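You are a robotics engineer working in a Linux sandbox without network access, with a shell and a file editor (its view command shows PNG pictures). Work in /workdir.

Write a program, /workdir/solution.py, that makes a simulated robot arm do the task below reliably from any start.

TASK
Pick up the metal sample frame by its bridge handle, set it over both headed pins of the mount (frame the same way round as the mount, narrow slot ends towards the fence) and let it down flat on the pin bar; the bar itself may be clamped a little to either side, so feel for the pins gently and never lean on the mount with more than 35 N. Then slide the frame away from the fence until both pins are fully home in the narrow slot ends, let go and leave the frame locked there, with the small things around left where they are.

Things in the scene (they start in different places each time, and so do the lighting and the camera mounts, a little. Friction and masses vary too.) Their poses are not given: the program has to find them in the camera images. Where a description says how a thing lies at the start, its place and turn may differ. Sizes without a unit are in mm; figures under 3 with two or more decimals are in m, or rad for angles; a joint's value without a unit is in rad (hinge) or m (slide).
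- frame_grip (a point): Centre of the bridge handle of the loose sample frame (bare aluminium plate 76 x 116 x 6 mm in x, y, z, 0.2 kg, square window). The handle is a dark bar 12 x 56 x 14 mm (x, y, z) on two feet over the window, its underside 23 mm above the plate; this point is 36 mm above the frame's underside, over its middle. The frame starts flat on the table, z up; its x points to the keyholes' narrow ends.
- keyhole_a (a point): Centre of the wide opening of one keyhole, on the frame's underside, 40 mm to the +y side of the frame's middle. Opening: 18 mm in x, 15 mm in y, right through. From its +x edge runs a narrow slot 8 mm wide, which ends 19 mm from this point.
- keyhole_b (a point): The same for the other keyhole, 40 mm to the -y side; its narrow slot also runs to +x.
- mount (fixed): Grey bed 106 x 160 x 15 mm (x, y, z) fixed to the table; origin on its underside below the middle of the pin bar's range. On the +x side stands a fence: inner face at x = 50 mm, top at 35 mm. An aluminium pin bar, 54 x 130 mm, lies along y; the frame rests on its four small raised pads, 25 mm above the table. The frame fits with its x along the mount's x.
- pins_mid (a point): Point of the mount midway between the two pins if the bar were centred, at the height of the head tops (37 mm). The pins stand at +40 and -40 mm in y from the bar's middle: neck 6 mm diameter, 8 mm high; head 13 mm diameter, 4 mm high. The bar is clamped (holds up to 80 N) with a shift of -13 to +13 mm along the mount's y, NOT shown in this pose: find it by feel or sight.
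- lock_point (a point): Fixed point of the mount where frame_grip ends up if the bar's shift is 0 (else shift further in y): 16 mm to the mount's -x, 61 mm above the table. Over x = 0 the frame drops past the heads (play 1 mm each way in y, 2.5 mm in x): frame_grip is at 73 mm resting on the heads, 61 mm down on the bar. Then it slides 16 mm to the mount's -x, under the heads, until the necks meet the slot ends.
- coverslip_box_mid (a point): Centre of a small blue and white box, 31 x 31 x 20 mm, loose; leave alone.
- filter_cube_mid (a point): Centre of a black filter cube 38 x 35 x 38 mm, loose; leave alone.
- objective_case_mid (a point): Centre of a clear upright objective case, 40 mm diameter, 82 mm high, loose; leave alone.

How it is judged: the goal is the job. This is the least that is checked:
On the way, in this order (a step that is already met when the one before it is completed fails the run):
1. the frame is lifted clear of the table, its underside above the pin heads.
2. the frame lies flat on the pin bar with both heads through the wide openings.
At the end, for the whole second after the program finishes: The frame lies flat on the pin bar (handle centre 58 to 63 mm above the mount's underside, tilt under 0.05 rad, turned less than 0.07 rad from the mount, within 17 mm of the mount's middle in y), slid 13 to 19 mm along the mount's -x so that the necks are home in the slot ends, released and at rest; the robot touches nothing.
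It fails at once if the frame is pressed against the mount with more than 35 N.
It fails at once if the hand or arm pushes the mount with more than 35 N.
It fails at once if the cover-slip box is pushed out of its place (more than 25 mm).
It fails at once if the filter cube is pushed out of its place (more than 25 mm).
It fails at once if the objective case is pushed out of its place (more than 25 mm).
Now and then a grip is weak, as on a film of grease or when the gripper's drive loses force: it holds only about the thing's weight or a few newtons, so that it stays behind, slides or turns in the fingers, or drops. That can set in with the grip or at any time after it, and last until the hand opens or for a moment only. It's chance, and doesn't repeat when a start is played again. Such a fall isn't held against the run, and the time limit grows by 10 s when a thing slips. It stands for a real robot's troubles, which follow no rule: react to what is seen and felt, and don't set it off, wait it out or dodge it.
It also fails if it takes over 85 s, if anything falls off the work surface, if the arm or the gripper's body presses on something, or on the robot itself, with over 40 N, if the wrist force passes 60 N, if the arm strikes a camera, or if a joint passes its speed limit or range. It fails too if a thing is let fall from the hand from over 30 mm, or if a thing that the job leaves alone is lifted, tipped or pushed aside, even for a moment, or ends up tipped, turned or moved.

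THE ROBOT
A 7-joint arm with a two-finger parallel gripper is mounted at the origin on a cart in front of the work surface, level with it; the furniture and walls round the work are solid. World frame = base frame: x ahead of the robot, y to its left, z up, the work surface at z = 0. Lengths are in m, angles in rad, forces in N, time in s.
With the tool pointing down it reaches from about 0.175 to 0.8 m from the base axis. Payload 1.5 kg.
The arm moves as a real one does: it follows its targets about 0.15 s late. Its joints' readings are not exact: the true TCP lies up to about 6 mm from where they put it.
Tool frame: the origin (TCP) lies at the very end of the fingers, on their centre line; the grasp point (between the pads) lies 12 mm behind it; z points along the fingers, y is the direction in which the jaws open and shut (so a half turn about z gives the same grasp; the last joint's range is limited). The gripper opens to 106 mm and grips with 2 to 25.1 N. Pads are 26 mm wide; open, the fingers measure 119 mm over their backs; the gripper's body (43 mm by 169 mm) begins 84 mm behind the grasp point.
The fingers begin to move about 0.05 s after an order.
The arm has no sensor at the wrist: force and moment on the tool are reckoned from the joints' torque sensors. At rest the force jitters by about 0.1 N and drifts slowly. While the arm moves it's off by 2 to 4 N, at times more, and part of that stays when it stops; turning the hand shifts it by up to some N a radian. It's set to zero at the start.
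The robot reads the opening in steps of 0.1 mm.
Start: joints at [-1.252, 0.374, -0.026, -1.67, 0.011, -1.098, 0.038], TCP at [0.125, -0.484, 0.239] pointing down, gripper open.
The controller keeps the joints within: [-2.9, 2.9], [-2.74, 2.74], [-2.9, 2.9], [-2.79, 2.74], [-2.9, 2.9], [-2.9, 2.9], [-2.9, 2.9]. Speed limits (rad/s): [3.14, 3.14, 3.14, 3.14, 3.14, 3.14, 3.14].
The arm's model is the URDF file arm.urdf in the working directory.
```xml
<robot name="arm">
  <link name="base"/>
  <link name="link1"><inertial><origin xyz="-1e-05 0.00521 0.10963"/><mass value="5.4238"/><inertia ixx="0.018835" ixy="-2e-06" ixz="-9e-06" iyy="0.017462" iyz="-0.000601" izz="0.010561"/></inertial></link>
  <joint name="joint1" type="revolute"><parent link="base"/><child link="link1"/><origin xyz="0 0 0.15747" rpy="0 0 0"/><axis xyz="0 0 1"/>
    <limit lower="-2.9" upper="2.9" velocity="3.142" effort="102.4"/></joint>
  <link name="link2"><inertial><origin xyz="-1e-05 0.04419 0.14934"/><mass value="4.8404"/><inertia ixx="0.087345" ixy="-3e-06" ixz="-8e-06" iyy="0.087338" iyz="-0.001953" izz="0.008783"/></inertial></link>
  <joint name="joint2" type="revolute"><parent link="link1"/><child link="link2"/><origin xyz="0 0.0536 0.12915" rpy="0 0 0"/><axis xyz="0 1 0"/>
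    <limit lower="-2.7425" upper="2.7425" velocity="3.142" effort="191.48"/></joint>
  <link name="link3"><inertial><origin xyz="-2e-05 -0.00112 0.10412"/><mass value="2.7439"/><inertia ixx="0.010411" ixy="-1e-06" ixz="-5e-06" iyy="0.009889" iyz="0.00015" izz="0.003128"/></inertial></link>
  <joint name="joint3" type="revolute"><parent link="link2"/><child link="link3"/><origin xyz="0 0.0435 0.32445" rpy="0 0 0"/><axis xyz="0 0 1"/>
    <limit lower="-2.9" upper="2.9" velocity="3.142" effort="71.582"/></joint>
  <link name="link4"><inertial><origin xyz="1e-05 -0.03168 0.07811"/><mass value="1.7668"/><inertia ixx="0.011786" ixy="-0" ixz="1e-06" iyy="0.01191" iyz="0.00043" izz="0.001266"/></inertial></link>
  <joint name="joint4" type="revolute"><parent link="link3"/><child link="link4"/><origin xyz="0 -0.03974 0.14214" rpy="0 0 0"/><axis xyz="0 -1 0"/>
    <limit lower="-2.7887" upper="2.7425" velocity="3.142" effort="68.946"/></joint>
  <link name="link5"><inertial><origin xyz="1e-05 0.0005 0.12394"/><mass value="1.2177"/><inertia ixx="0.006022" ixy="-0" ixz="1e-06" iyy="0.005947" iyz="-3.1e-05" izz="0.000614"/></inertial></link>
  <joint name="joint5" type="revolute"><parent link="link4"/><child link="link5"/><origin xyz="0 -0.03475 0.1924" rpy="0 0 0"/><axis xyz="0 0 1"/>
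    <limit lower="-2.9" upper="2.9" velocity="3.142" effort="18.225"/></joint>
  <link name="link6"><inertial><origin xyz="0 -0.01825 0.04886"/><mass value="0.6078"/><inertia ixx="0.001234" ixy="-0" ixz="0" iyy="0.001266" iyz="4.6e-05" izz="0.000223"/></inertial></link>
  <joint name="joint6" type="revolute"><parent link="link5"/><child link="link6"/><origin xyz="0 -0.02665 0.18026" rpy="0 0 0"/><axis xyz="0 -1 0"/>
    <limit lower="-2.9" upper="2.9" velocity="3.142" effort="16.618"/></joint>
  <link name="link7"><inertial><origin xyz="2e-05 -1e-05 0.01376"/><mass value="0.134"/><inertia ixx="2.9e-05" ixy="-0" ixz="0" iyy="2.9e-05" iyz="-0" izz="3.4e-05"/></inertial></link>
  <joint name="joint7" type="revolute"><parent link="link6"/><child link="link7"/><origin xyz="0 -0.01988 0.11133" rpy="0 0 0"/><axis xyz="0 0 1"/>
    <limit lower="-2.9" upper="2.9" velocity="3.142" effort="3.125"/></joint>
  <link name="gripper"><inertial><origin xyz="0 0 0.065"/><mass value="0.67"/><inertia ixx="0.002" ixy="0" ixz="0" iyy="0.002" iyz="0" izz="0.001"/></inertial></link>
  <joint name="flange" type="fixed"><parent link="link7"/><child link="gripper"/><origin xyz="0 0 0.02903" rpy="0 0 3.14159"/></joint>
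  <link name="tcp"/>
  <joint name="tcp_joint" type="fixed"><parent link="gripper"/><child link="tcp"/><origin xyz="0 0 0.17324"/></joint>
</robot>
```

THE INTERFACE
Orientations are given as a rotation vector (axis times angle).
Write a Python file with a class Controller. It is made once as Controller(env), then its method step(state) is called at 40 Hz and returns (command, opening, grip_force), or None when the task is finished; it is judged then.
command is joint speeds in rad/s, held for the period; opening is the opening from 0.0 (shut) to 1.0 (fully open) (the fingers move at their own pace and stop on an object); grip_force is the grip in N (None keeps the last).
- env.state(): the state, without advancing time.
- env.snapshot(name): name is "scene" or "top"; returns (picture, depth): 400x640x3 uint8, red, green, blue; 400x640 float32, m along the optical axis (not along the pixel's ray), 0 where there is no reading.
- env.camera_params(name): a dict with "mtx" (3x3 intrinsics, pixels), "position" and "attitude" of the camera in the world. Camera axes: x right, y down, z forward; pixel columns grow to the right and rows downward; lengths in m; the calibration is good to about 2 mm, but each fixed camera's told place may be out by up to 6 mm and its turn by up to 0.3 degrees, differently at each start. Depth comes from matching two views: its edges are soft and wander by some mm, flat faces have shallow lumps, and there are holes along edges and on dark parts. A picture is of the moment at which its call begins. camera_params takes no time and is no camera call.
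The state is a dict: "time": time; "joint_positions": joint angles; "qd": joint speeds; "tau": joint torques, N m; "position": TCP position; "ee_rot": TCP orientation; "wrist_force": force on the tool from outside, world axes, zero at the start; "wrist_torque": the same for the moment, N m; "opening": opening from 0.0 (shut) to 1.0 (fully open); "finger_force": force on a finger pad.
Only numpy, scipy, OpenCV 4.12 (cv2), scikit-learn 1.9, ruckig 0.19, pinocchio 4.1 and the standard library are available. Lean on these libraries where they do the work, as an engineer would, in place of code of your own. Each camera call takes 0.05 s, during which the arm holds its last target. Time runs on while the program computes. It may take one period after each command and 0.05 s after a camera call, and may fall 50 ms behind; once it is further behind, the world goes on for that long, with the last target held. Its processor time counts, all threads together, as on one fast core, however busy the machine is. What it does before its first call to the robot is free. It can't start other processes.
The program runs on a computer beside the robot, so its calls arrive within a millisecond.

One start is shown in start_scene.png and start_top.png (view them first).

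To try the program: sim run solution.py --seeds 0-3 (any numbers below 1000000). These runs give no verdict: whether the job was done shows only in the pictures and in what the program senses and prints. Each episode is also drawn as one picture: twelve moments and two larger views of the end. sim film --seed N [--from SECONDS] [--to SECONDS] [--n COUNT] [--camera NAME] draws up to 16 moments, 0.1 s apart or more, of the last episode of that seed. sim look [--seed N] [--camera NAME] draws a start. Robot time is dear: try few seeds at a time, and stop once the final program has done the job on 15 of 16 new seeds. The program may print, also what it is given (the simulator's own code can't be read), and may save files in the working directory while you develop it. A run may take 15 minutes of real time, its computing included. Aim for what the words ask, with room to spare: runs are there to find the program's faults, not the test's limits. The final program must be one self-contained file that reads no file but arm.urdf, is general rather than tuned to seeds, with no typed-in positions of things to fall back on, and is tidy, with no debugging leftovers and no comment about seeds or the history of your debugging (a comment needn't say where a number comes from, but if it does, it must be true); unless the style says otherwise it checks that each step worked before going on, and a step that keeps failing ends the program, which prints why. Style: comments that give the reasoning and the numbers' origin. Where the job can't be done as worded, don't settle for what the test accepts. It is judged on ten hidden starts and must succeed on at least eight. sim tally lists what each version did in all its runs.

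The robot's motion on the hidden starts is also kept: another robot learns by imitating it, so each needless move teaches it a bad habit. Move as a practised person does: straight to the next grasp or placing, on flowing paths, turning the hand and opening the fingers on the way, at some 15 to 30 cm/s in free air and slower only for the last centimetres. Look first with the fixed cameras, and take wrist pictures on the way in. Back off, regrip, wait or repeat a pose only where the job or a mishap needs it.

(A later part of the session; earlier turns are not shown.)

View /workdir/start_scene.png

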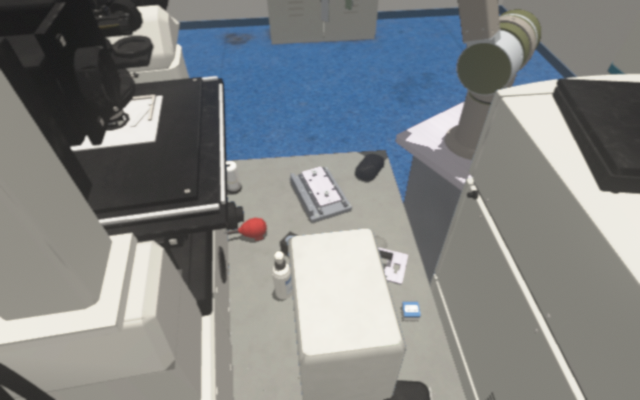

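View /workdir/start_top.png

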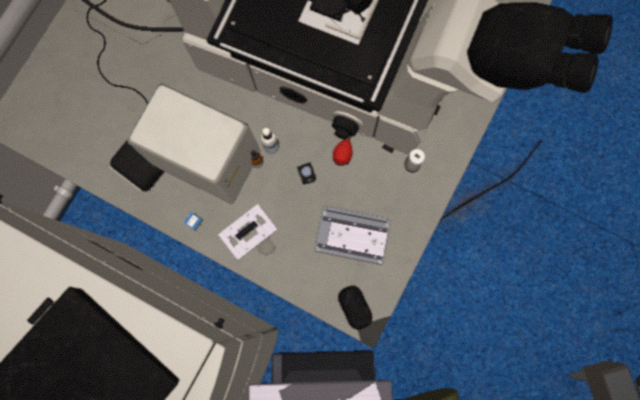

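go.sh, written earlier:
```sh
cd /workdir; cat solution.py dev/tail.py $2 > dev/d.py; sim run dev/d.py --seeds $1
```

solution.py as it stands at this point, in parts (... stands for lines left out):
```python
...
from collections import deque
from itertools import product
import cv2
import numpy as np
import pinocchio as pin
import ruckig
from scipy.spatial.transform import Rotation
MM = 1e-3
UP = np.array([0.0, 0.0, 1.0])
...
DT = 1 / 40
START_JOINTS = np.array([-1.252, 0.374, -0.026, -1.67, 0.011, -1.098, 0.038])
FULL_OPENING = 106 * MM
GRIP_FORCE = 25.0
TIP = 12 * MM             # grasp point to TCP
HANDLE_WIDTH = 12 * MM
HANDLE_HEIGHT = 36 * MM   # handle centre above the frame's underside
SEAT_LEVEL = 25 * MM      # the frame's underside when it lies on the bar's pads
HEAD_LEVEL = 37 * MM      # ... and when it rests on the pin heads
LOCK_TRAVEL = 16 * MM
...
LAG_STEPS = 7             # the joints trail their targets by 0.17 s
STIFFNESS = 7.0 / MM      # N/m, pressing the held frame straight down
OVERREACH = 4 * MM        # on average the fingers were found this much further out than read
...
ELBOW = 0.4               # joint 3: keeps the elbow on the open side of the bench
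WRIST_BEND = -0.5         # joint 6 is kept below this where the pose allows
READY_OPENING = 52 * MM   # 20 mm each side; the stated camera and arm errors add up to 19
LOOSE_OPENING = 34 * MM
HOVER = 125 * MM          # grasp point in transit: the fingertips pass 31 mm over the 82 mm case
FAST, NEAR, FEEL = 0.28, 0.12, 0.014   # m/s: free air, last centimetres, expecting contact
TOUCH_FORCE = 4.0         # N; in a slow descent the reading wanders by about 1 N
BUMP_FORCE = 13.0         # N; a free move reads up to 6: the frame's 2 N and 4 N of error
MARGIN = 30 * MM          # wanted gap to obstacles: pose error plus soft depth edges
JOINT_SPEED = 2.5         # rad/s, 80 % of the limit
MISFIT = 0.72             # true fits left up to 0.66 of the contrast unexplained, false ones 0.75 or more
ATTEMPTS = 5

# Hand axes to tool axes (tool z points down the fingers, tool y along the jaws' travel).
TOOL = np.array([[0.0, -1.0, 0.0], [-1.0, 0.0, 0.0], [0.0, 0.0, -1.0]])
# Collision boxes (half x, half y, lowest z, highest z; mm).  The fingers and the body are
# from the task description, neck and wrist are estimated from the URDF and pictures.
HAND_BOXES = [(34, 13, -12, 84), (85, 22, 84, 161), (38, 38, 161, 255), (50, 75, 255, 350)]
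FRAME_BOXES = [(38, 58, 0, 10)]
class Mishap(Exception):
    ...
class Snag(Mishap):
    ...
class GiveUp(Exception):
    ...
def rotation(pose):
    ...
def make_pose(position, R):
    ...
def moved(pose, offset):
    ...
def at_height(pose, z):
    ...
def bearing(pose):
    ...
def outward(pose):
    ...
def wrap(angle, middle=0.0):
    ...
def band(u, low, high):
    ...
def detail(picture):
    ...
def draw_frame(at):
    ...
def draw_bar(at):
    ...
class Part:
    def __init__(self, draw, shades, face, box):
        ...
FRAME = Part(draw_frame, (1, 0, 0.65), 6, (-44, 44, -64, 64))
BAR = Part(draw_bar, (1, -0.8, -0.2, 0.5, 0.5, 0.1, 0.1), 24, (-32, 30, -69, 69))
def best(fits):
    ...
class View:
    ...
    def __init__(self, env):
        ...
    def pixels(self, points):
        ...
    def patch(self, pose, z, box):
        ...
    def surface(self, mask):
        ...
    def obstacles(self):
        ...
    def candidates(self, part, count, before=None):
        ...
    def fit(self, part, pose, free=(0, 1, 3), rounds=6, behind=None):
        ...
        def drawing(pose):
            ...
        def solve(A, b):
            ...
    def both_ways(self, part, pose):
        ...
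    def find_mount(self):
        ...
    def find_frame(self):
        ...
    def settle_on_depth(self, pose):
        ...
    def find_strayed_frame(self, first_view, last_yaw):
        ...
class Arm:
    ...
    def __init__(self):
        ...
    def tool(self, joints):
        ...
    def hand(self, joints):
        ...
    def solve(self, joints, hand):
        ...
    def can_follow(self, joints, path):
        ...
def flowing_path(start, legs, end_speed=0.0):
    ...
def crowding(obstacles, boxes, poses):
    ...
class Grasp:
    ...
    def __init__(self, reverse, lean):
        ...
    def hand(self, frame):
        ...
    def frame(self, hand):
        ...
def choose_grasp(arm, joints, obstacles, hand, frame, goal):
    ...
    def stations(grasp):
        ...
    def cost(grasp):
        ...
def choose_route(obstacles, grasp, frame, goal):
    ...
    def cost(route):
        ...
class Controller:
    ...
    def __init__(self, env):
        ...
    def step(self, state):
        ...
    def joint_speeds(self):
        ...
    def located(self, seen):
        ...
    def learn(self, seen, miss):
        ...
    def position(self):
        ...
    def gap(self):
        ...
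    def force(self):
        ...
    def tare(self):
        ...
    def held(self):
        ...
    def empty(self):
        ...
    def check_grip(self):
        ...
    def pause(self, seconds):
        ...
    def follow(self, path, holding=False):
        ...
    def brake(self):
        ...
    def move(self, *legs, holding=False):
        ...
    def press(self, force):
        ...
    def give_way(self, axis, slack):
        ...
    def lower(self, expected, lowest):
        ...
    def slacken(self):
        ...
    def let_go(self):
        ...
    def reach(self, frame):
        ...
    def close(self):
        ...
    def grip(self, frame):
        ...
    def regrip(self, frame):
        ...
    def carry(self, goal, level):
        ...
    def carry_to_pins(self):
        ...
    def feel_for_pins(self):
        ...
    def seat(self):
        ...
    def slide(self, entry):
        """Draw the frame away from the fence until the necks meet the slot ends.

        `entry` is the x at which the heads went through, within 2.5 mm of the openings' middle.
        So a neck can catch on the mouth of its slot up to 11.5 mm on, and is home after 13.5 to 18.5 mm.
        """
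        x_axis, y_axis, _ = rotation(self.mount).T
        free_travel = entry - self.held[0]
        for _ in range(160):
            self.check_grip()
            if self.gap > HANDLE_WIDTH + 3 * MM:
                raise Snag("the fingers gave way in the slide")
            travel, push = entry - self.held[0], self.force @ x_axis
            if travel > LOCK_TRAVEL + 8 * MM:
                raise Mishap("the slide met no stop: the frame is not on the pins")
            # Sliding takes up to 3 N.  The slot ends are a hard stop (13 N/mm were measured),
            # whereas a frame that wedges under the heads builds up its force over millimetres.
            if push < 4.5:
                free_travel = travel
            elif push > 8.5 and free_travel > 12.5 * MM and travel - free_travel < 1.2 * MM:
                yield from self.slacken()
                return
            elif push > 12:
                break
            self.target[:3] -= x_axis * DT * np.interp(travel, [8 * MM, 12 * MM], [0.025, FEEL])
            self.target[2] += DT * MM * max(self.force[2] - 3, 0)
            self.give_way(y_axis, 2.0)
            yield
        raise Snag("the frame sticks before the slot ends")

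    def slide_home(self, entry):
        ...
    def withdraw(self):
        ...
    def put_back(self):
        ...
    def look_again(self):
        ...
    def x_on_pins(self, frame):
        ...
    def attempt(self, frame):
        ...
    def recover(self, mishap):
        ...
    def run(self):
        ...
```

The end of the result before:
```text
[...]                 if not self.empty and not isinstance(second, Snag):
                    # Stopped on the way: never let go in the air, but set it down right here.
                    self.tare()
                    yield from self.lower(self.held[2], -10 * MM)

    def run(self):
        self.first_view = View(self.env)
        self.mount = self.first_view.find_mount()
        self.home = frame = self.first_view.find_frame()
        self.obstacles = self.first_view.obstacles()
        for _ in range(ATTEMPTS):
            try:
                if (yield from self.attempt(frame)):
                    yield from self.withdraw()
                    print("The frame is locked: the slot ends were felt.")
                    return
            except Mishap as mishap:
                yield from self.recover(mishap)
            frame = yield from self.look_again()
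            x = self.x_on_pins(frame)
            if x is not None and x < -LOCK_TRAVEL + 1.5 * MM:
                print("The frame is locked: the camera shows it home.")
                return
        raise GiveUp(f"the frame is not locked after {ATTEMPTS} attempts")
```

```bash
cd /workdir && sed -n 314,682p solution.py
```

```bash
cd /workdir && cat dev/go.sh; ls dev; sim tally | tail -40
```

```text
        pose, misfit = best(self.both_ways(FRAME, pose))
        if misfit > MISFIT:
            raise GiveUp("the frame is not to be seen")
        return pose

    def settle_on_depth(self, pose):
        """Give a frame pose the height and tilt of the plate's seen surface."""
        strips = self.patch(pose, 6, (20, 33, -52, 52)) | self.patch(pose, 6, (-33, -14, -52, 52))
        points = self.surface(strips)
        if len(points) < 50:
            return pose
        middle = pose[:3] + rotation(pose) @ (6 * MM * UP)
        a, b, z = np.linalg.lstsq(np.c_[points[:, :2] - middle[:2], np.ones(len(points))], points[:, 2])[0]
        # The plate's middle stays on its line of sight.
        middle = self.eye + (middle - self.eye) * (z - self.eye[2]) / (middle[2] - self.eye[2])
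        normal = rotation(np.r_[pose[:4], 0, 0]).T @ [-a, -b, 1] / np.linalg.norm([a, b, 1])
        pose = np.r_[middle, pose[3], np.arctan2(normal[0], normal[2]), -np.arcsin(normal[1])]
        return moved(pose, -6 * MM * UP)

    def find_strayed_frame(self, first_view, last_yaw):
        """The frame after a mishap, when it may lie askew on the mount.

        Its keyholes hardly show against the bright bar, so the way round is taken from
        how it was held: a short fall does not spin it by a quarter turn.
        """
        fits = []
        for score, pose in self.candidates(FRAME, 3, before=first_view):
            pose[3] = last_yaw + wrap(2 * (pose[3] - last_yaw)) / 2
            # A tilt parts handle and plate in the picture, so the match may be 12 mm off: scan first.
            pose = self.settle_on_depth(pose)
            pose = best([self.fit(FRAME, moved(pose, [x * MM, y * MM, 0]), free=(), rounds=1, behind=first_view)
                         for x, y in product(range(-12, 13, 4), repeat=2)])[0]
            pose, misfit = self.fit(FRAME, self.settle_on_depth(pose), behind=first_view)
            fits.append((pose, misfit - score))
        pose = self.settle_on_depth(best(fits)[0])
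        pose, misfit = self.fit(FRAME, pose, free=(0, 1, 3, 4, 5), rounds=10, behind=first_view)
        # Picture and depth each give the tilt to about 0.03 rad: judge it by their mean.
        tilt = np.linalg.norm((pose + self.settle_on_depth(pose))[4:] / 2)
        if misfit > MISFIT or tilt > 0.8:
            raise GiveUp("the frame is not to be seen lying handle up")
        # Seen heights are good to about 2 mm, enough to tell apart the three levels on which
        # the frame can lie flat; a known level is better than a seen one.
        level = min((0.0, SEAT_LEVEL, HEAD_LEVEL), key=lambda z: abs(z - pose[2]))
        if np.hypot(tilt / 0.13, (level - pose[2]) / (6 * MM)) < 1:
            pose = self.fit(FRAME, np.r_[pose[:2], level, pose[3], 0, 0], behind=first_view)[0]
        return pose


# ============================== Planning ==============================

class Arm:
    """The arm's kinematics, in terms of hand poses."""

    def __init__(self):
        self.model = pin.buildModelFromUrdf("arm.urdf")
        self.data = self.model.createData()
        self.tcp = self.model.getFrameId("tcp")
        self.limit = np.minimum(self.model.upperPositionLimit, -self.model.lowerPositionLimit)

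    def tool(self, joints):
        pin.framesForwardKinematics(self.model, self.data, joints)
        tcp = self.data.oMf[self.tcp]
        return tcp.translation.copy(), tcp.rotation.copy()

    def hand(self, joints):
        position, R = self.tool(joints)
        return make_pose(position - TIP * R[:, 2], R @ TOOL.T)

    def solve(self, joints, hand):
        """Joints for a hand pose close by: damped Newton steps, the spare freedom spent on posture."""
        R_goal = rotation(hand) @ TOOL
        goal = hand[:3] + TIP * R_goal[:, 2]
        # Ease the elbow out, and above all keep the wrist bent: it is singular at joint 6 = 0.
        # The posture changes only as the hand travels, so that it is still during the fine work.
        wish = np.zeros(7)
        wish[2], wish[5] = ELBOW - joints[2], 12 * min(WRIST_BEND - joints[5], 0.0)
        travel = np.linalg.norm(goal - self.tool(joints)[0])
        for posture in (np.clip(10 * wish, -8, 8) * travel, np.zeros(7), np.zeros(7)):
            position, R = self.tool(joints)
            J = pin.computeFrameJacobian(self.model, self.data, joints, self.tcp, pin.LOCAL_WORLD_ALIGNED)
            error = np.r_[goal - position, pin.log3(R_goal @ R.T)] - J @ posture
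            joints = joints + posture + J.T @ np.linalg.solve(J @ J.T + 1e-4 * np.eye(6), error)
        return joints

    def can_follow(self, joints, path):
        """Rehearse every third pose of a path: no joint near a limit, no nearly straight wrist."""
        for pose in path[::3]:
            joints, before = self.solve(joints, pose), joints
            if ((abs(joints) > self.limit - 0.2).any() or joints[5] > -0.3
                    or abs(joints - before).max() > 0.9 * JOINT_SPEED * 3 * DT):
                return False
        return True


def flowing_path(start, legs, end_speed=0.0):
    """Hand poses, one per period, along straight legs (pose, speed, overlap).

    Each leg is a jerk-limited move that begins while the one before it still has
    `overlap` to go; adding them up rounds the corners without a stop.
    """
    moves, origin, begin, left = [], start, 0, np.zeros(1)
    for number, (pose, speed, overlap) in enumerate(legs, 1):
        change = pose - origin
        # A radian of turn counts as 0.15 m, which keeps turning under 2 rad/s.
        length = max(np.linalg.norm(change[:3]), 0.15 * np.linalg.norm(change[3:]), 1e-6)
        request, curve = ruckig.InputParameter(1), ruckig.Trajectory(1)
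        request.current_position, request.target_position = [0.0], [length]
        request.target_velocity = [end_speed if number == len(legs) else 0.0]
        request.max_velocity, request.max_acceleration, request.max_jerk = [speed], [0.8], [6.0]
        ruckig.Ruckig(1).calculate(request, curve)
        times = np.linspace(0, curve.duration, int(curve.duration / DT) + 2)[1:]
        share = np.array([curve.at_time(t)[0][0] for t in times]) / length
        begin += np.count_nonzero(left > overlap)
        moves.append((begin, share, change))
        origin, left = pose, (1 - share) * length
    steps = np.arange(max(first + len(share) for first, share, _ in moves))
    return start + sum(np.outer(np.interp(steps - first, np.arange(len(share)), share, left=0), change)
                       for first, share, change in moves)


def crowding(obstacles, boxes, poses):
    """How far the boxes fall short of MARGIN along the poses: the sum of squares, in mm^2."""
    half_x, half_y, low, high = np.array(boxes).T * MM
    half, middle = np.c_[half_x, half_y, (high - low) / 2], np.outer((high + low) / 2, UP)
    total = 0.0
    for pose in poses:
        near = obstacles[np.abs(obstacles[:, :2] - pose[:2]).max(axis=1) < 0.22]
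        if len(near):
            out = abs(((near - pose[:3]) @ rotation(pose))[:, None] - middle) - half
            gap = np.linalg.norm(np.maximum(out, 0), axis=2) + np.minimum(out.max(axis=2), 0)
            total += (max(MARGIN - gap.min(), 0) / MM) ** 2
    return total


class Grasp:
    """How the hand sits on the handle.

    It may be turned by half a turn, and may lean about the jaws' axis, which leaves
    the pads flat on the handle and takes the wide gripper body away from furniture.
    """

    def __init__(self, reverse, lean):
        self.reverse, self.lean = reverse, lean
        self.offset = HANDLE_HEIGHT * UP    # the grasp point in the frame's axes

    def hand(self, frame):
        sign = -1 if self.reverse else 1
        # Joint 7 is near the middle of its range when the yaw is the bearing plus a quarter turn.
        yaw = wrap(frame[3] + np.pi * self.reverse, bearing(frame) + np.pi / 2)
        return np.r_[moved(frame, self.offset)[:3], yaw, sign * frame[4], sign * frame[5] + self.lean]

    def frame(self, hand):
        sign = -1 if self.reverse else 1
        return moved(np.r_[hand[:3], hand[3] - np.pi * self.reverse, sign * hand[4],
                           sign * (hand[5] - self.lean)], -self.offset)


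def choose_grasp(arm, joints, obstacles, hand, frame, goal):
    """The grasp with the least turn and lean that has room at both ends and suits the joints."""
    def stations(grasp):
        pick, place = grasp.hand(frame), grasp.hand(goal)
        return [at_height(pick, HOVER), pick, at_height(place, HOVER), place]

    def cost(grasp):
        # In the units of crowding: 0.1 rad more lean is worth 3 mm more room, or a radian less turn.
        poses = stations(grasp)
        return crowding(obstacles, HAND_BOXES, poses) + 100 * abs(grasp.lean) + 10 * abs(poses[0][3] - hand[3])

    for grasp in sorted((Grasp(r, lean) for r in (False, True) for lean in np.arange(-6, 7) / 10), key=cost):
        if arm.can_follow(joints, flowing_path(hand, [(p, FAST, 0) for p in stations(grasp)])):
            return grasp
    raise GiveUp("the arm cannot reach the frame as it lies")


def choose_route(obstacles, grasp, frame, goal):
    """The carry's heights at either end and its bow towards the robot: low and straight if free.

    With the underside at 65 mm the frame passes 27 mm over the heads and the filter cube,
    at 115 mm over the objective case.  Low is preferred, since a grip may fail at any time.
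    """
    def cost(route):
        first, last, bow = route
        share = np.linspace(0, 1, 9)
        hands = np.linspace(grasp.hand(at_height(frame, first)), grasp.hand(at_height(goal, last)), len(share))
        hands[:, 0] -= bow * 4 * share * (1 - share)
        return (crowding(obstacles, HAND_BOXES, hands) + 4 * crowding(obstacles, FRAME_BOXES, map(grasp.frame, hands))
                + 500 * (first + last + bow))

    heights = (65 * MM, 115 * MM)
    return min(product(heights, heights, (0.0, 30 * MM)), key=cost)


# =============================== Acting ===============================

class Controller:
    """Runs the job as a generator: each `yield` sends the hand's target for one period."""

    def __init__(self, env):
        cv2.setNumThreads(1)
        self.arm = Arm()
        # Speed commands add up on the arm's own joint target.  That begins at the stated start,
        # not at the first reading, which was measured to be 7 mrad (4 mm) away from it.
        self.joints = START_JOINTS.copy()
        self.start = self.arm.hand(self.joints)
        self.target = self.start.copy()
        self.sent = deque([self.start] * LAG_STEPS, maxlen=LAG_STEPS)
        self.opening = FULL_OPENING
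        self.shift, self.overreach = np.zeros(3), OVERREACH
        self.rest_force = np.zeros(3)
        self.env, self.state = env, None
        self.first_view = self.obstacles = self.mount = self.home = None    # from the first look
        self.grasp = self.route = self.lost_at = None                       # of the current attempt
        self.job = self.run()

    def step(self, state):
        self.state = state
        try:
            next(self.job)
        except StopIteration:
            return None
        except (GiveUp, Mishap) as reason:
            print("Giving up:", reason)
            return None
        self.sent.append(self.target.copy())
        return self.joint_speeds(), self.opening / FULL_OPENING, GRIP_FORCE

    def joint_speeds(self):
        bound = self.arm.limit - 0.05
        speeds = (np.clip(self.arm.solve(self.joints, self.target), -bound, bound) - self.joints) / DT
        speeds /= max(1.0, abs(speeds).max() / JOINT_SPEED)
        self.joints = self.joints + speeds * DT
        return speeds

    # ---- Between camera and arm ----

    def located(self, seen):
        """Where the arm's readings put a pose that the camera has seen.

        The camera's error is a shift common to the whole bench.  The arm's error points
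        away from its base, so it swings round between the frame and the mount.
        """
        return np.r_[seen[:3] + self.shift - self.overreach * outward(seen), seen[3:]]

    def learn(self, seen, miss):
        """Share out a felt miss: the stated errors of camera and arm are about equal."""
        arm_part = 0.5 * miss @ outward(seen)
        self.overreach -= arm_part
        self.shift += miss - arm_part * outward(seen)

    # ---- What is felt ----

    @property
    def position(self):
        """The grasp point according to the joint readings."""
        return self.state["position"] - TIP * pin.exp3(np.array(self.state["ee_rot"]))[:, 2]

    @property
    def gap(self):
        return self.state["opening"] * FULL_OPENING

    @property
    def force(self):
        """Force on the hand since the last tare."""
        return self.state["wrist_force"] - self.rest_force

    def tare(self):
        self.rest_force = np.array(self.state["wrist_force"])

    @property
    def held(self):
        """The held frame's origin in the mount's axes, provided that it has not slipped."""
        frame = self.grasp.frame(np.r_[self.position, self.target[3:]])
        return (frame - self.located(self.mount))[:3] @ rotation(self.mount)

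    @property
    def empty(self):
        return self.gap < HANDLE_WIDTH - 3 * MM

    def check_grip(self):
        if self.empty:
            raise Mishap("the frame slipped out of the fingers")

    # ---- Basic moves ----

    def pause(self, seconds):
        for _ in range(round(seconds / DT)):
            yield

    def follow(self, path, holding=False):
        """Move along a path, and stop at a bump or at the loss of the frame."""
        for pose in path:
            heading = pose[:3] - self.target[:3]
            self.target = pose.copy()
            yield
            if holding and self.empty:
                self.lost_at = self.position
                yield from self.brake()
                self.check_grip()
            # A force that pushes the hand the way it is going is no bump, but one being relieved.
            force = np.array(self.state["wrist_force"])
            if np.linalg.norm(force) > BUMP_FORCE and force @ heading < 0:
                self.target = self.sent[0].copy()
                yield from self.pause(0.3)
                raise Mishap("the hand or the frame ran into something")

    def brake(self):
        speed = self.sent[-1] - self.sent[-2]
        for share in np.linspace(1, 0, 7)[1:]:
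            self.target = self.target + share * speed
            yield

    def move(self, *legs, holding=False):
        yield from self.follow(flowing_path(self.target, legs), holding)

    def press(self, force):
        """One period of holding a downward force.

        The force felt now answers to the target of LAG_STEPS ago, so the correction is
        reckoned from that one; reckoned from the latest, it would overshoot and hunt.
        """
        height = self.sent[0][2] + (self.force[2] - force) / STIFFNESS
        # With nothing under the frame that lead is too small to unstick the joints: just sink.
        rise = 0.5 * (height - self.target[2]) if self.force[2] > force / 2 else -0.7 * FEEL * DT
        self.target[2] += np.clip(rise, -FEEL * DT, 0.04 * DT)

    def give_way(self, axis, slack):
        """Yield along an axis to the force that exceeds the slack, at 2 mm/s per N."""
        side = self.force @ axis
        self.target[:3] += axis * np.sign(side) * min(max(abs(side) - slack, 0), 5) * 2 * MM * DT

    def lower(self, expected, lowest):
        """Lower the held frame until it rests on something with a light press.

        Both arguments are levels of its underside.  A frame that has slid in the fingers touches
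        early, so even the faster part is slow enough to stop on a contact with under 35 N.
        """
        readings = deque([self.state["wrist_force"]], maxlen=16)
        pressed = 0
        while pressed < LAG_STEPS:
            self.check_grip()
            if self.held[2] < lowest:
                raise Snag("the fingers slid down the handle")
            # A touch counts once it has lasted; a head that brushes its opening's edge lets go again.
            if self.force[2] > (TOUCH_FORCE / 2 if pressed else TOUCH_FORCE):
                pressed += 1
                self.press(TOUCH_FORCE)
            else:
                pressed = 0
                # The reading drifts as the arm moves: until contact is due, keep its zero fresh.
                readings.append(self.state["wrist_force"])
                if self.held[2] > expected + 2 * MM:
                    self.rest_force = np.median(readings, axis=0)
                self.target[2] -= DT * np.interp(self.held[2] - expected, [6 * MM, 14 * MM], [FEEL, 2 * FEEL])
                for axis in rotation(self.mount).T[:2]:
                    self.give_way(axis, 3.0)
            yield

    def slacken(self):
        """Stop pushing sideways, so that the hand does not spring when it opens or lifts."""
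        self.target[:2] = self.position[:2]
        yield from self.pause(0.1)

    def let_go(self):
        self.opening = max(self.opening, LOOSE_OPENING)
        for _ in range(60):
            yield
            if self.gap > LOOSE_OPENING - 10 * MM:
                return
        raise GiveUp("the gripper does not open")
```

```text
cd /workdir; cat solution.py dev/tail.py $2 > dev/d.py; sim run dev/d.py --seeds $1
d.py
e1.py
e1_tail.py
f.py
fault.py
go.sh
gof.sh
grab.py
per.py
show.py
sol_a.py
t1.py
t10.py
t11.py
t12.py
t2.py
t3.py
t4.py
t5.py
t6.py
t7.py
t8.py
t9.py
tail.py
u.py
v.py
versions 1-1: 40 runs
version 2, dev/e1.py: 1 runs, on seeds 0; peak wrist force 16 N, highest fall 0 mm, largest shift of a thing to be left alone 0 mm
version 3, dev/d.py: 4 runs, on seeds 0-3; peak wrist force 30 N, highest fall 0 mm, largest shift of a thing to be left alone 0 mm
version 4, dev/d.py: 12 runs, on seeds 0-11; peak wrist force 12 N, highest fall 0 mm, largest shift of a thing to be left alone 0 mm
version 5, dev/d.py: 8 runs, on seeds 12-19; peak wrist force 18 N, highest fall 22 mm, largest shift of a thing to be left alone 0 mm
version 6, dev/d.py: 1 runs, on seeds 16; peak wrist force 9 N, highest fall 17 mm, largest shift of a thing to be left alone 0 mm
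version 7, dev/d.py: 1 runs, on seeds 17; peak wrist force 11 N, highest fall 10 mm, largest shift of a thing to be left alone 0 mm
version 8, dev/d.py: 8 runs, on seeds 20-27; peak wrist force 16 N, highest fall 57 mm, largest shift of a thing to be left alone 0 mm
version 9, dev/d.py: 1 runs, on seeds 24; peak wrist force 15 N, highest fall 0 mm, largest shift of a thing to be left alone 0 mm
version 10, dev/d.py: 7 runs, on seeds 28-34; peak wrist force 20 N, highest fall 36 mm, largest shift of a thing to be left alone 0 mm
version 11, dev/d.py: 6 runs, on seeds 25,35-39; peak wrist force 14 N, highest fall 0 mm, largest shift of a thing to be left alone 0 mm
version 12, solution.py as it stands: 8 runs, on seeds 100-107; peak wrist force 18 N, highest fall 0 mm, largest shift of a thing to be left alone 0 mm
version 13, dev/d.py: 1 runs, on seeds 103; peak wrist force 18 N, highest fall 0 mm, largest shift of a thing to be left alone 0 mm
```

```bash
cd /workdir && python - <<'E'
s=open('solution.py').read()
def r(a,b):
    global s
    assert s.count(a)==1,a
    s=s.replace(a,b)
r("MISFIT = 0.72             # true fits left up to 0.66 of the contrast unexplained, false ones 0.75 or more",
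  "MISFIT = 0.69             # true fits left up to 0.66 of the contrast unexplained, false ones 0.71 or more")
r("""        So a neck can catch on the mouth of its slot up to 11.5 mm on, and is home after 13.5 to 18.5 mm.
""","""        So a neck can catch on the mouth of its slot up to 11.5 mm on, and is home after 13.5 to 18.5 mm;
        the joint readings put that at 12.2 to 20.2 mm.  A stop counts as home only beyond 12 mm.
""")
r("free_travel > 12.5 * MM","free_travel > 12 * MM")
r("Sliding takes up to 3 N.","Sliding takes up to 4 N.")
open('solution.py','w').write(s)
E
awk 'length>120' solution.py; python -m pyflakes solution.py 2>&1 | head; sim run solution.py --seeds 200-207
```

```text
seed 200: ran (15.57 s, 0.47 s of it while the program computed)
  peaks (forces smoothed over 0.04 s; joint_speed as a share of its limit): {'wrist_N': 11.62, 'joint_speed': 0.32}
  printed:
    The grip is weak or has shifted: gripping again.
    The frame is locked: the camera shows it home.
seed 201: ran (13.76 s, 0.33 s of it while the program computed)
  peaks (forces smoothed over 0.04 s; joint_speed as a share of its limit): {'wrist_N': 9.52, 'joint_speed': 0.24}
  printed:
    The frame is locked: the slot ends were felt.
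seed 202: ran (11.77 s, 0.28 s of it while the program computed)
  peaks (forces smoothed over 0.04 s; joint_speed as a share of its limit): {'wrist_N': 15.8, 'joint_speed': 0.34}
  printed:
    The frame is locked: the slot ends were felt.
seed 203: ran (12.25 s, 0.33 s of it while the program computed)
  peaks (forces smoothed over 0.04 s; joint_speed as a share of its limit): {'wrist_N': 14.43, 'joint_speed': 0.27}
  printed:
    The frame is locked: the slot ends were felt.
seed 204: ran (11.82 s, 0.3 s of it while the program computed)
  peaks (forces smoothed over 0.04 s; joint_speed as a share of its limit): {'wrist_N': 16.38, 'joint_speed': 0.35}
  printed:
    The frame is locked: the slot ends were felt.
seed 205: ran (12.06 s, 0.31 s of it while the program computed)
  peaks (forces smoothed over 0.04 s; joint_speed as a share of its limit): {'wrist_N': 16.7, 'joint_speed': 0.29}
  printed:
    The frame is locked: the slot ends were felt.
seed 206: ran (11.51 s, 0.18 s of it while the program computed)
  peaks (forces smoothed over 0.04 s; joint_speed as a share of its limit): {'wrist_N': 14.48, 'joint_speed': 0.38}
  printed:
    The frame is locked: the slot ends were felt.
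seed 207: ran (12.37 s, 0.59 s of it while the program computed)
  peaks (forces smoothed over 0.04 s; joint_speed as a share of its limit): {'wrist_N': 11.51, 'joint_speed': 0.26}
  printed:
    The frame is locked: the slot ends were felt.
seed 200 drawn, picture: /workdir/pics/film_106_200.png
seed 201 drawn, picture: /workdir/pics/film_106_201.png
seed 202 drawn, picture: /workdir/pics/film_106_202.png
seed 203 drawn, picture: /workdir/pics/film_106_203.png
seed 204 drawn, picture: /workdir/pics/film_106_204.png
seed 205 drawn, picture: /workdir/pics/film_106_205.png
seed 206 drawn, picture: /workdir/pics/film_106_206.png
seed 207 drawn, picture: /workdir/pics/film_106_207.png
8 run
```

```bash
cd /workdir && sim run solution.py --seeds 208-215
```

View /workdir/pics/film_106_200.png

```text
seed 208: ran (12.28 s, 0.26 s of it while the program computed)
  peaks (forces smoothed over 0.04 s; joint_speed as a share of its limit): {'wrist_N': 12.79, 'joint_speed': 0.34}
  printed:
    The frame is locked: the slot ends were felt.
seed 209: ran (12.14 s, 0.34 s of it while the program computed)
  peaks (forces smoothed over 0.04 s; joint_speed as a share of its limit): {'wrist_N': 12.71, 'joint_speed': 0.28}
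  printed:
    The frame is locked: the slot ends were felt.
seed 210: ran (12.5 s, 0.35 s of it while the program computed)
  peaks (forces smoothed over 0.04 s; joint_speed as a share of its limit): {'wrist_N': 12.65, 'joint_speed': 0.31}
  printed:
    The frame is locked: the slot ends were felt.
seed 211: ran (12.76 s, 0.33 s of it while the program computed)
  peaks (forces smoothed over 0.04 s; joint_speed as a share of its limit): {'wrist_N': 15.87, 'joint_speed': 0.27}
  printed:
    The frame is locked: the slot ends were felt.
seed 212: ran (12.88 s, 0.36 s of it while the program computed)
  peaks (forces smoothed over 0.04 s; joint_speed as a share of its limit): {'wrist_N': 14.46, 'joint_speed': 0.32}
  printed:
    The frame is locked: the slot ends were felt.
seed 213: ran (12.16 s, 0.36 s of it while the program computed)
  peaks (forces smoothed over 0.04 s; joint_speed as a share of its limit): {'wrist_N': 14.7, 'joint_speed': 0.29}
  printed:
    The frame is locked: the slot ends were felt.
seed 214: ran (15.5 s, 0.35 s of it while the program computed)
  peaks (forces smoothed over 0.04 s; joint_speed as a share of its limit): {'wrist_N': 10.26, 'joint_speed': 0.3}
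  printed:
    The frame is locked: the slot ends were felt.
seed 215: ran (12.76 s, 0.31 s of it while the program computed)
  peaks (forces smoothed over 0.04 s; joint_speed as a share of its limit): {'wrist_N': 13.2, 'joint_speed': 0.24}
  printed:
    The frame is locked: the slot ends were felt.
seed 208 drawn, picture: /workdir/pics/film_114_208.png
seed 209 drawn, picture: /workdir/pics/film_114_209.png
seed 210 drawn, picture: /workdir/pics/film_114_210.png
seed 211 drawn, picture: /workdir/pics/film_114_211.png
seed 212 drawn, picture: /workdir/pics/film_114_212.png
seed 213 drawn, picture: /workdir/pics/film_114_213.png
seed 214 drawn, picture: /workdir/pics/film_114_214.png
seed 215 drawn, picture: /workdir/pics/film_114_215.png
8 run
```

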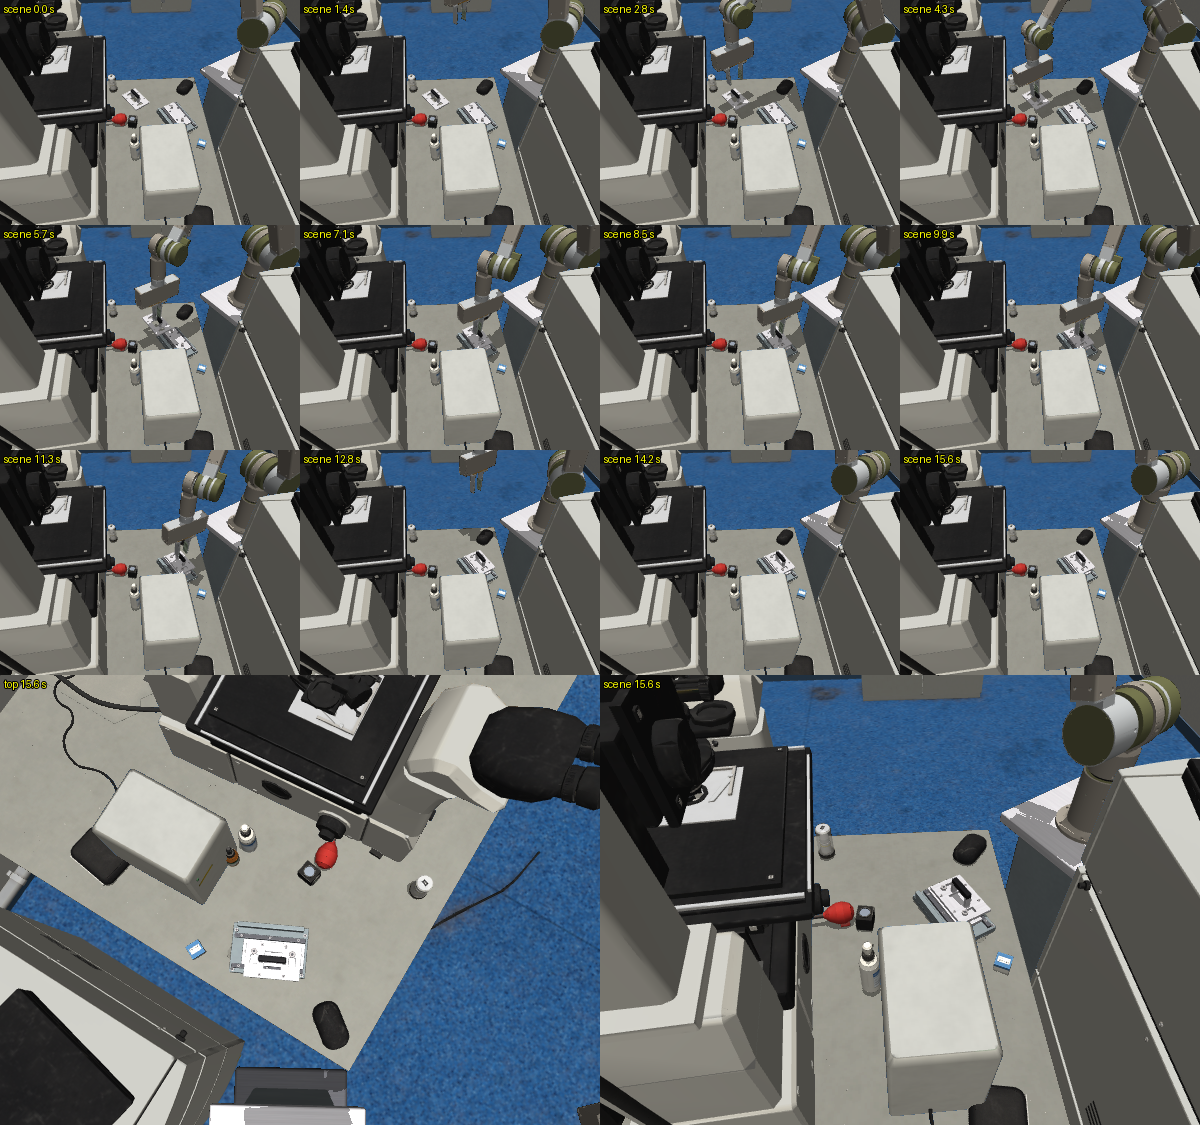

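```bash
cd /workdir && python - <<'E'
import cv2,glob,numpy as np
fs=sorted(glob.glob('pics/film_106_2*.png')+glob.glob('pics/film_114_2*.png'),key=lambda f:f[-7:])
T=[];S=[]
for f in fs:
    im=cv2.imread(f)
    t=cv2.resize(im[675+200:675+370,190:410],None,fx=1.8,fy=1.8,interpolation=cv2.INTER_CUBIC)
    s=cv2.resize(im[675+140:675+310,810:1030],None,fx=1.8,fy=1.8,interpolation=cv2.INTER_CUBIC)
    for a in (t,s): cv2.putText(a,f[-7:-4],(5,20),0,.7,(0,255,255),2)
    T.append(t);S.append(s)
g=lambda L:np.vstack([np.hstack(L[i:i+4]) for i in range(0,16,4)])
cv2.imwrite('dev/endT.png',g(T));cv2.imwrite('dev/endS.png',g(S))
E
sim tally | tail -3
```

View /workdir/dev/endT.png

View /workdir/dev/endS.png

```text
version 12, solution.py: 8 runs, on seeds 100-107; peak wrist force 18 N, highest fall 0 mm, largest shift of a thing to be left alone 0 mm
version 13, dev/d.py: 1 runs, on seeds 103; peak wrist force 18 N, highest fall 0 mm, largest shift of a thing to be left alone 0 mm
version 14, solution.py as it stands: 16 runs, on seeds 200-215; peak wrist force 17 N, highest fall 0 mm, largest shift of a thing to be left alone 0 mm
```

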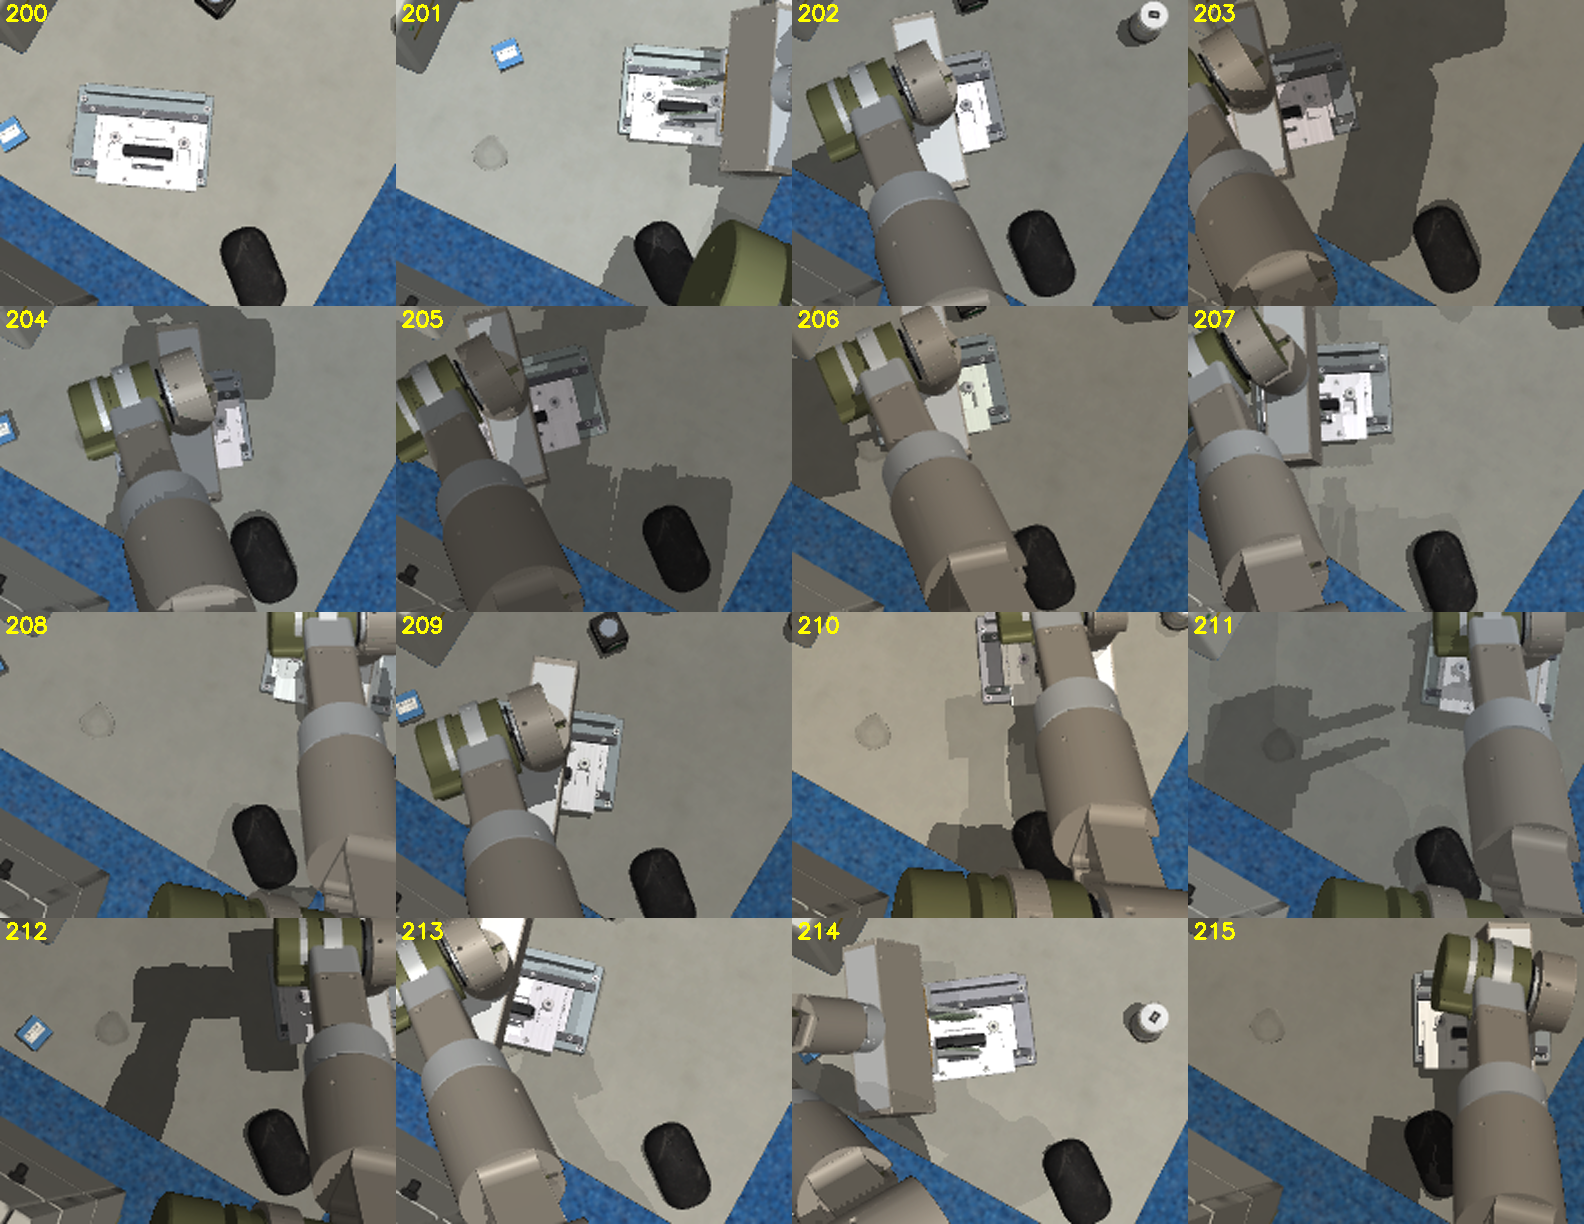

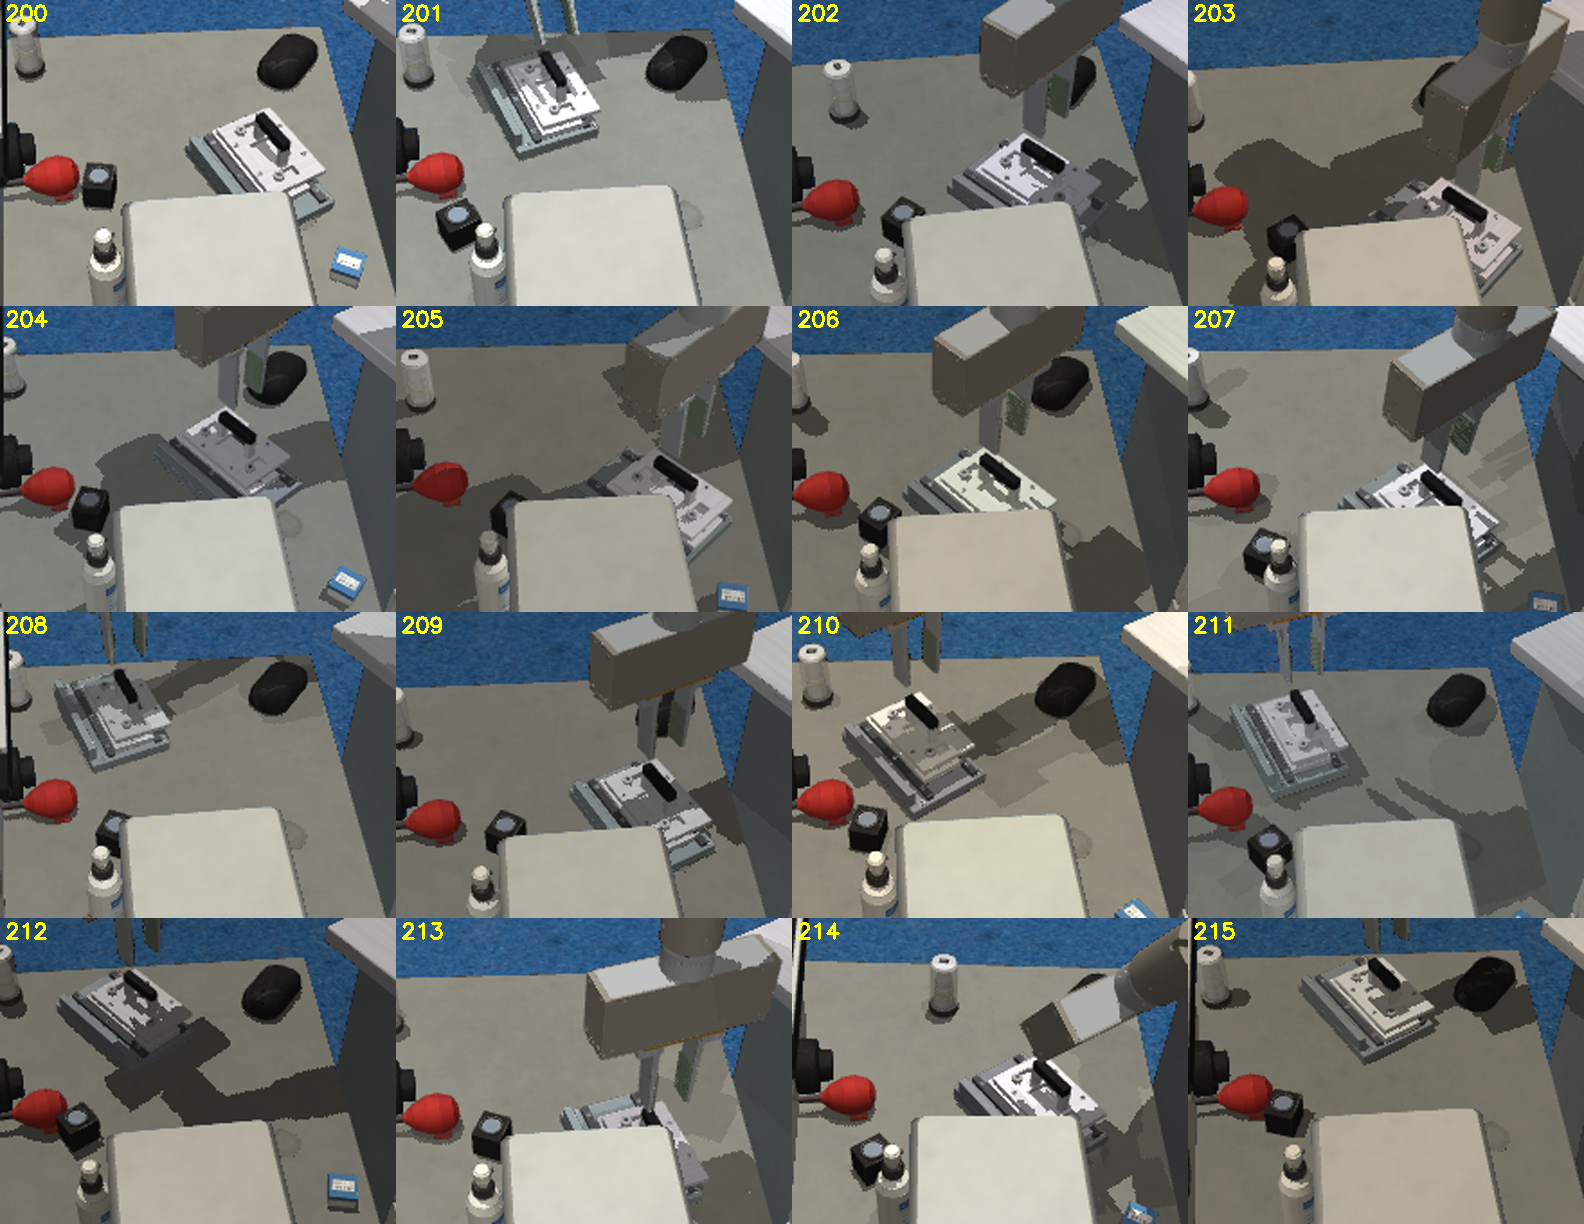

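View /workdir/pics/film_114_214.png

```bash
cd /workdir && grep -nE "seed|debug|open\(|np\.save|imwrite" solution.py; grep -n "print(" solution.py; wc -l solution.py
```

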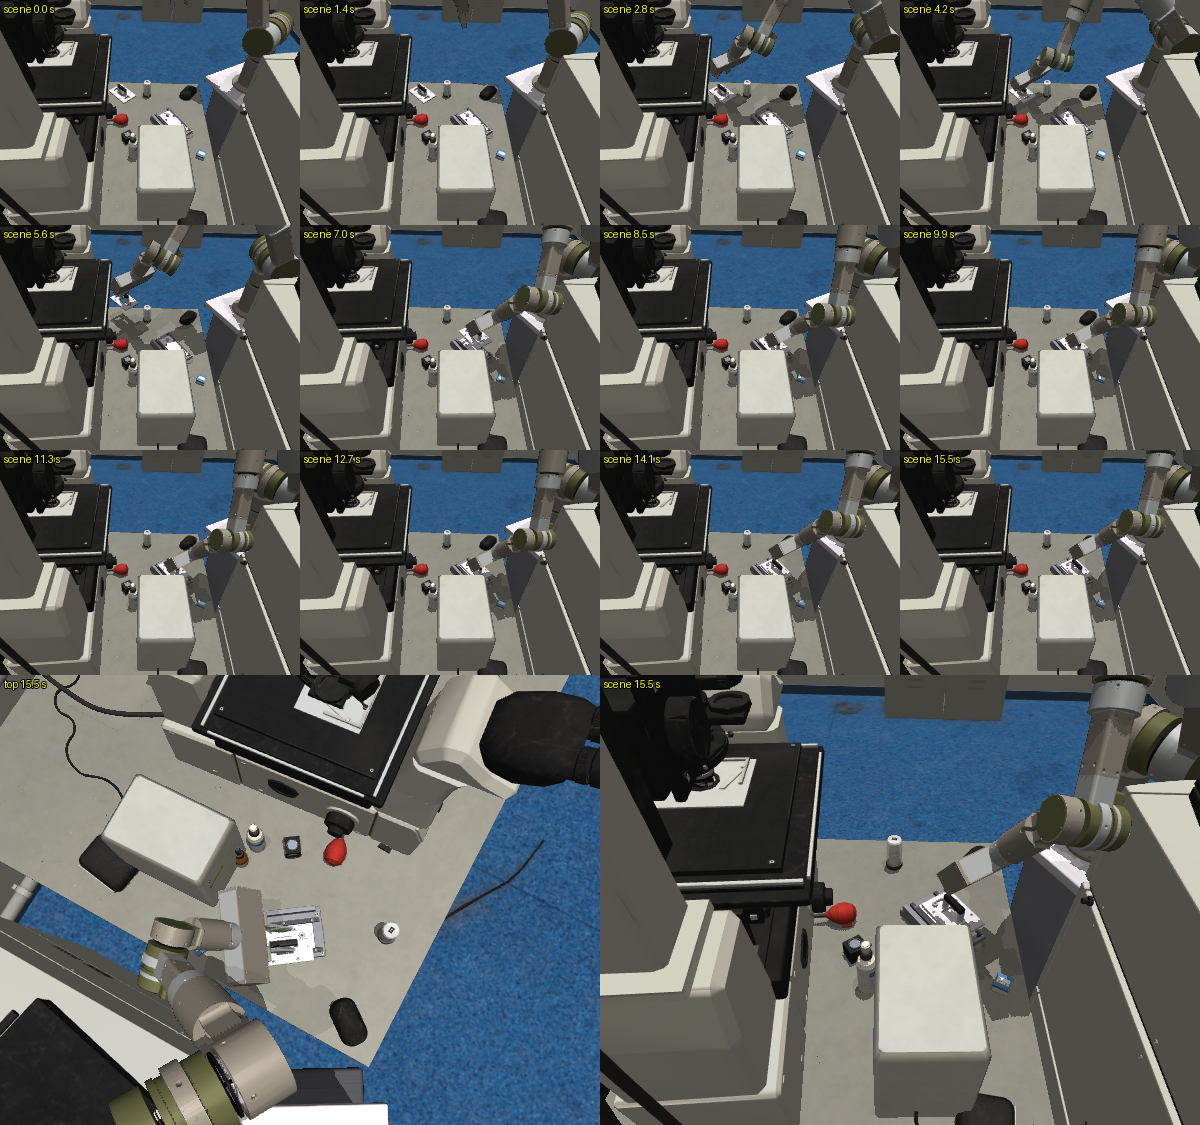

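```text
535:            print("Giving up:", reason)
729:            print("The grip feels weak: gripping again.")
776:            print("The frame stayed behind: gripping again.")
873:            print("The grip is weak or has shifted: gripping again.")
935:        print(f"At {self.state['time']:.1f} s: {mishap}.")
943:                print(f"While putting the frame back: {second}.")
958:                    print("The frame is locked: the slot ends were felt.")
965:                print("The frame is locked: the camera shows it home.")
967 solution.py
```

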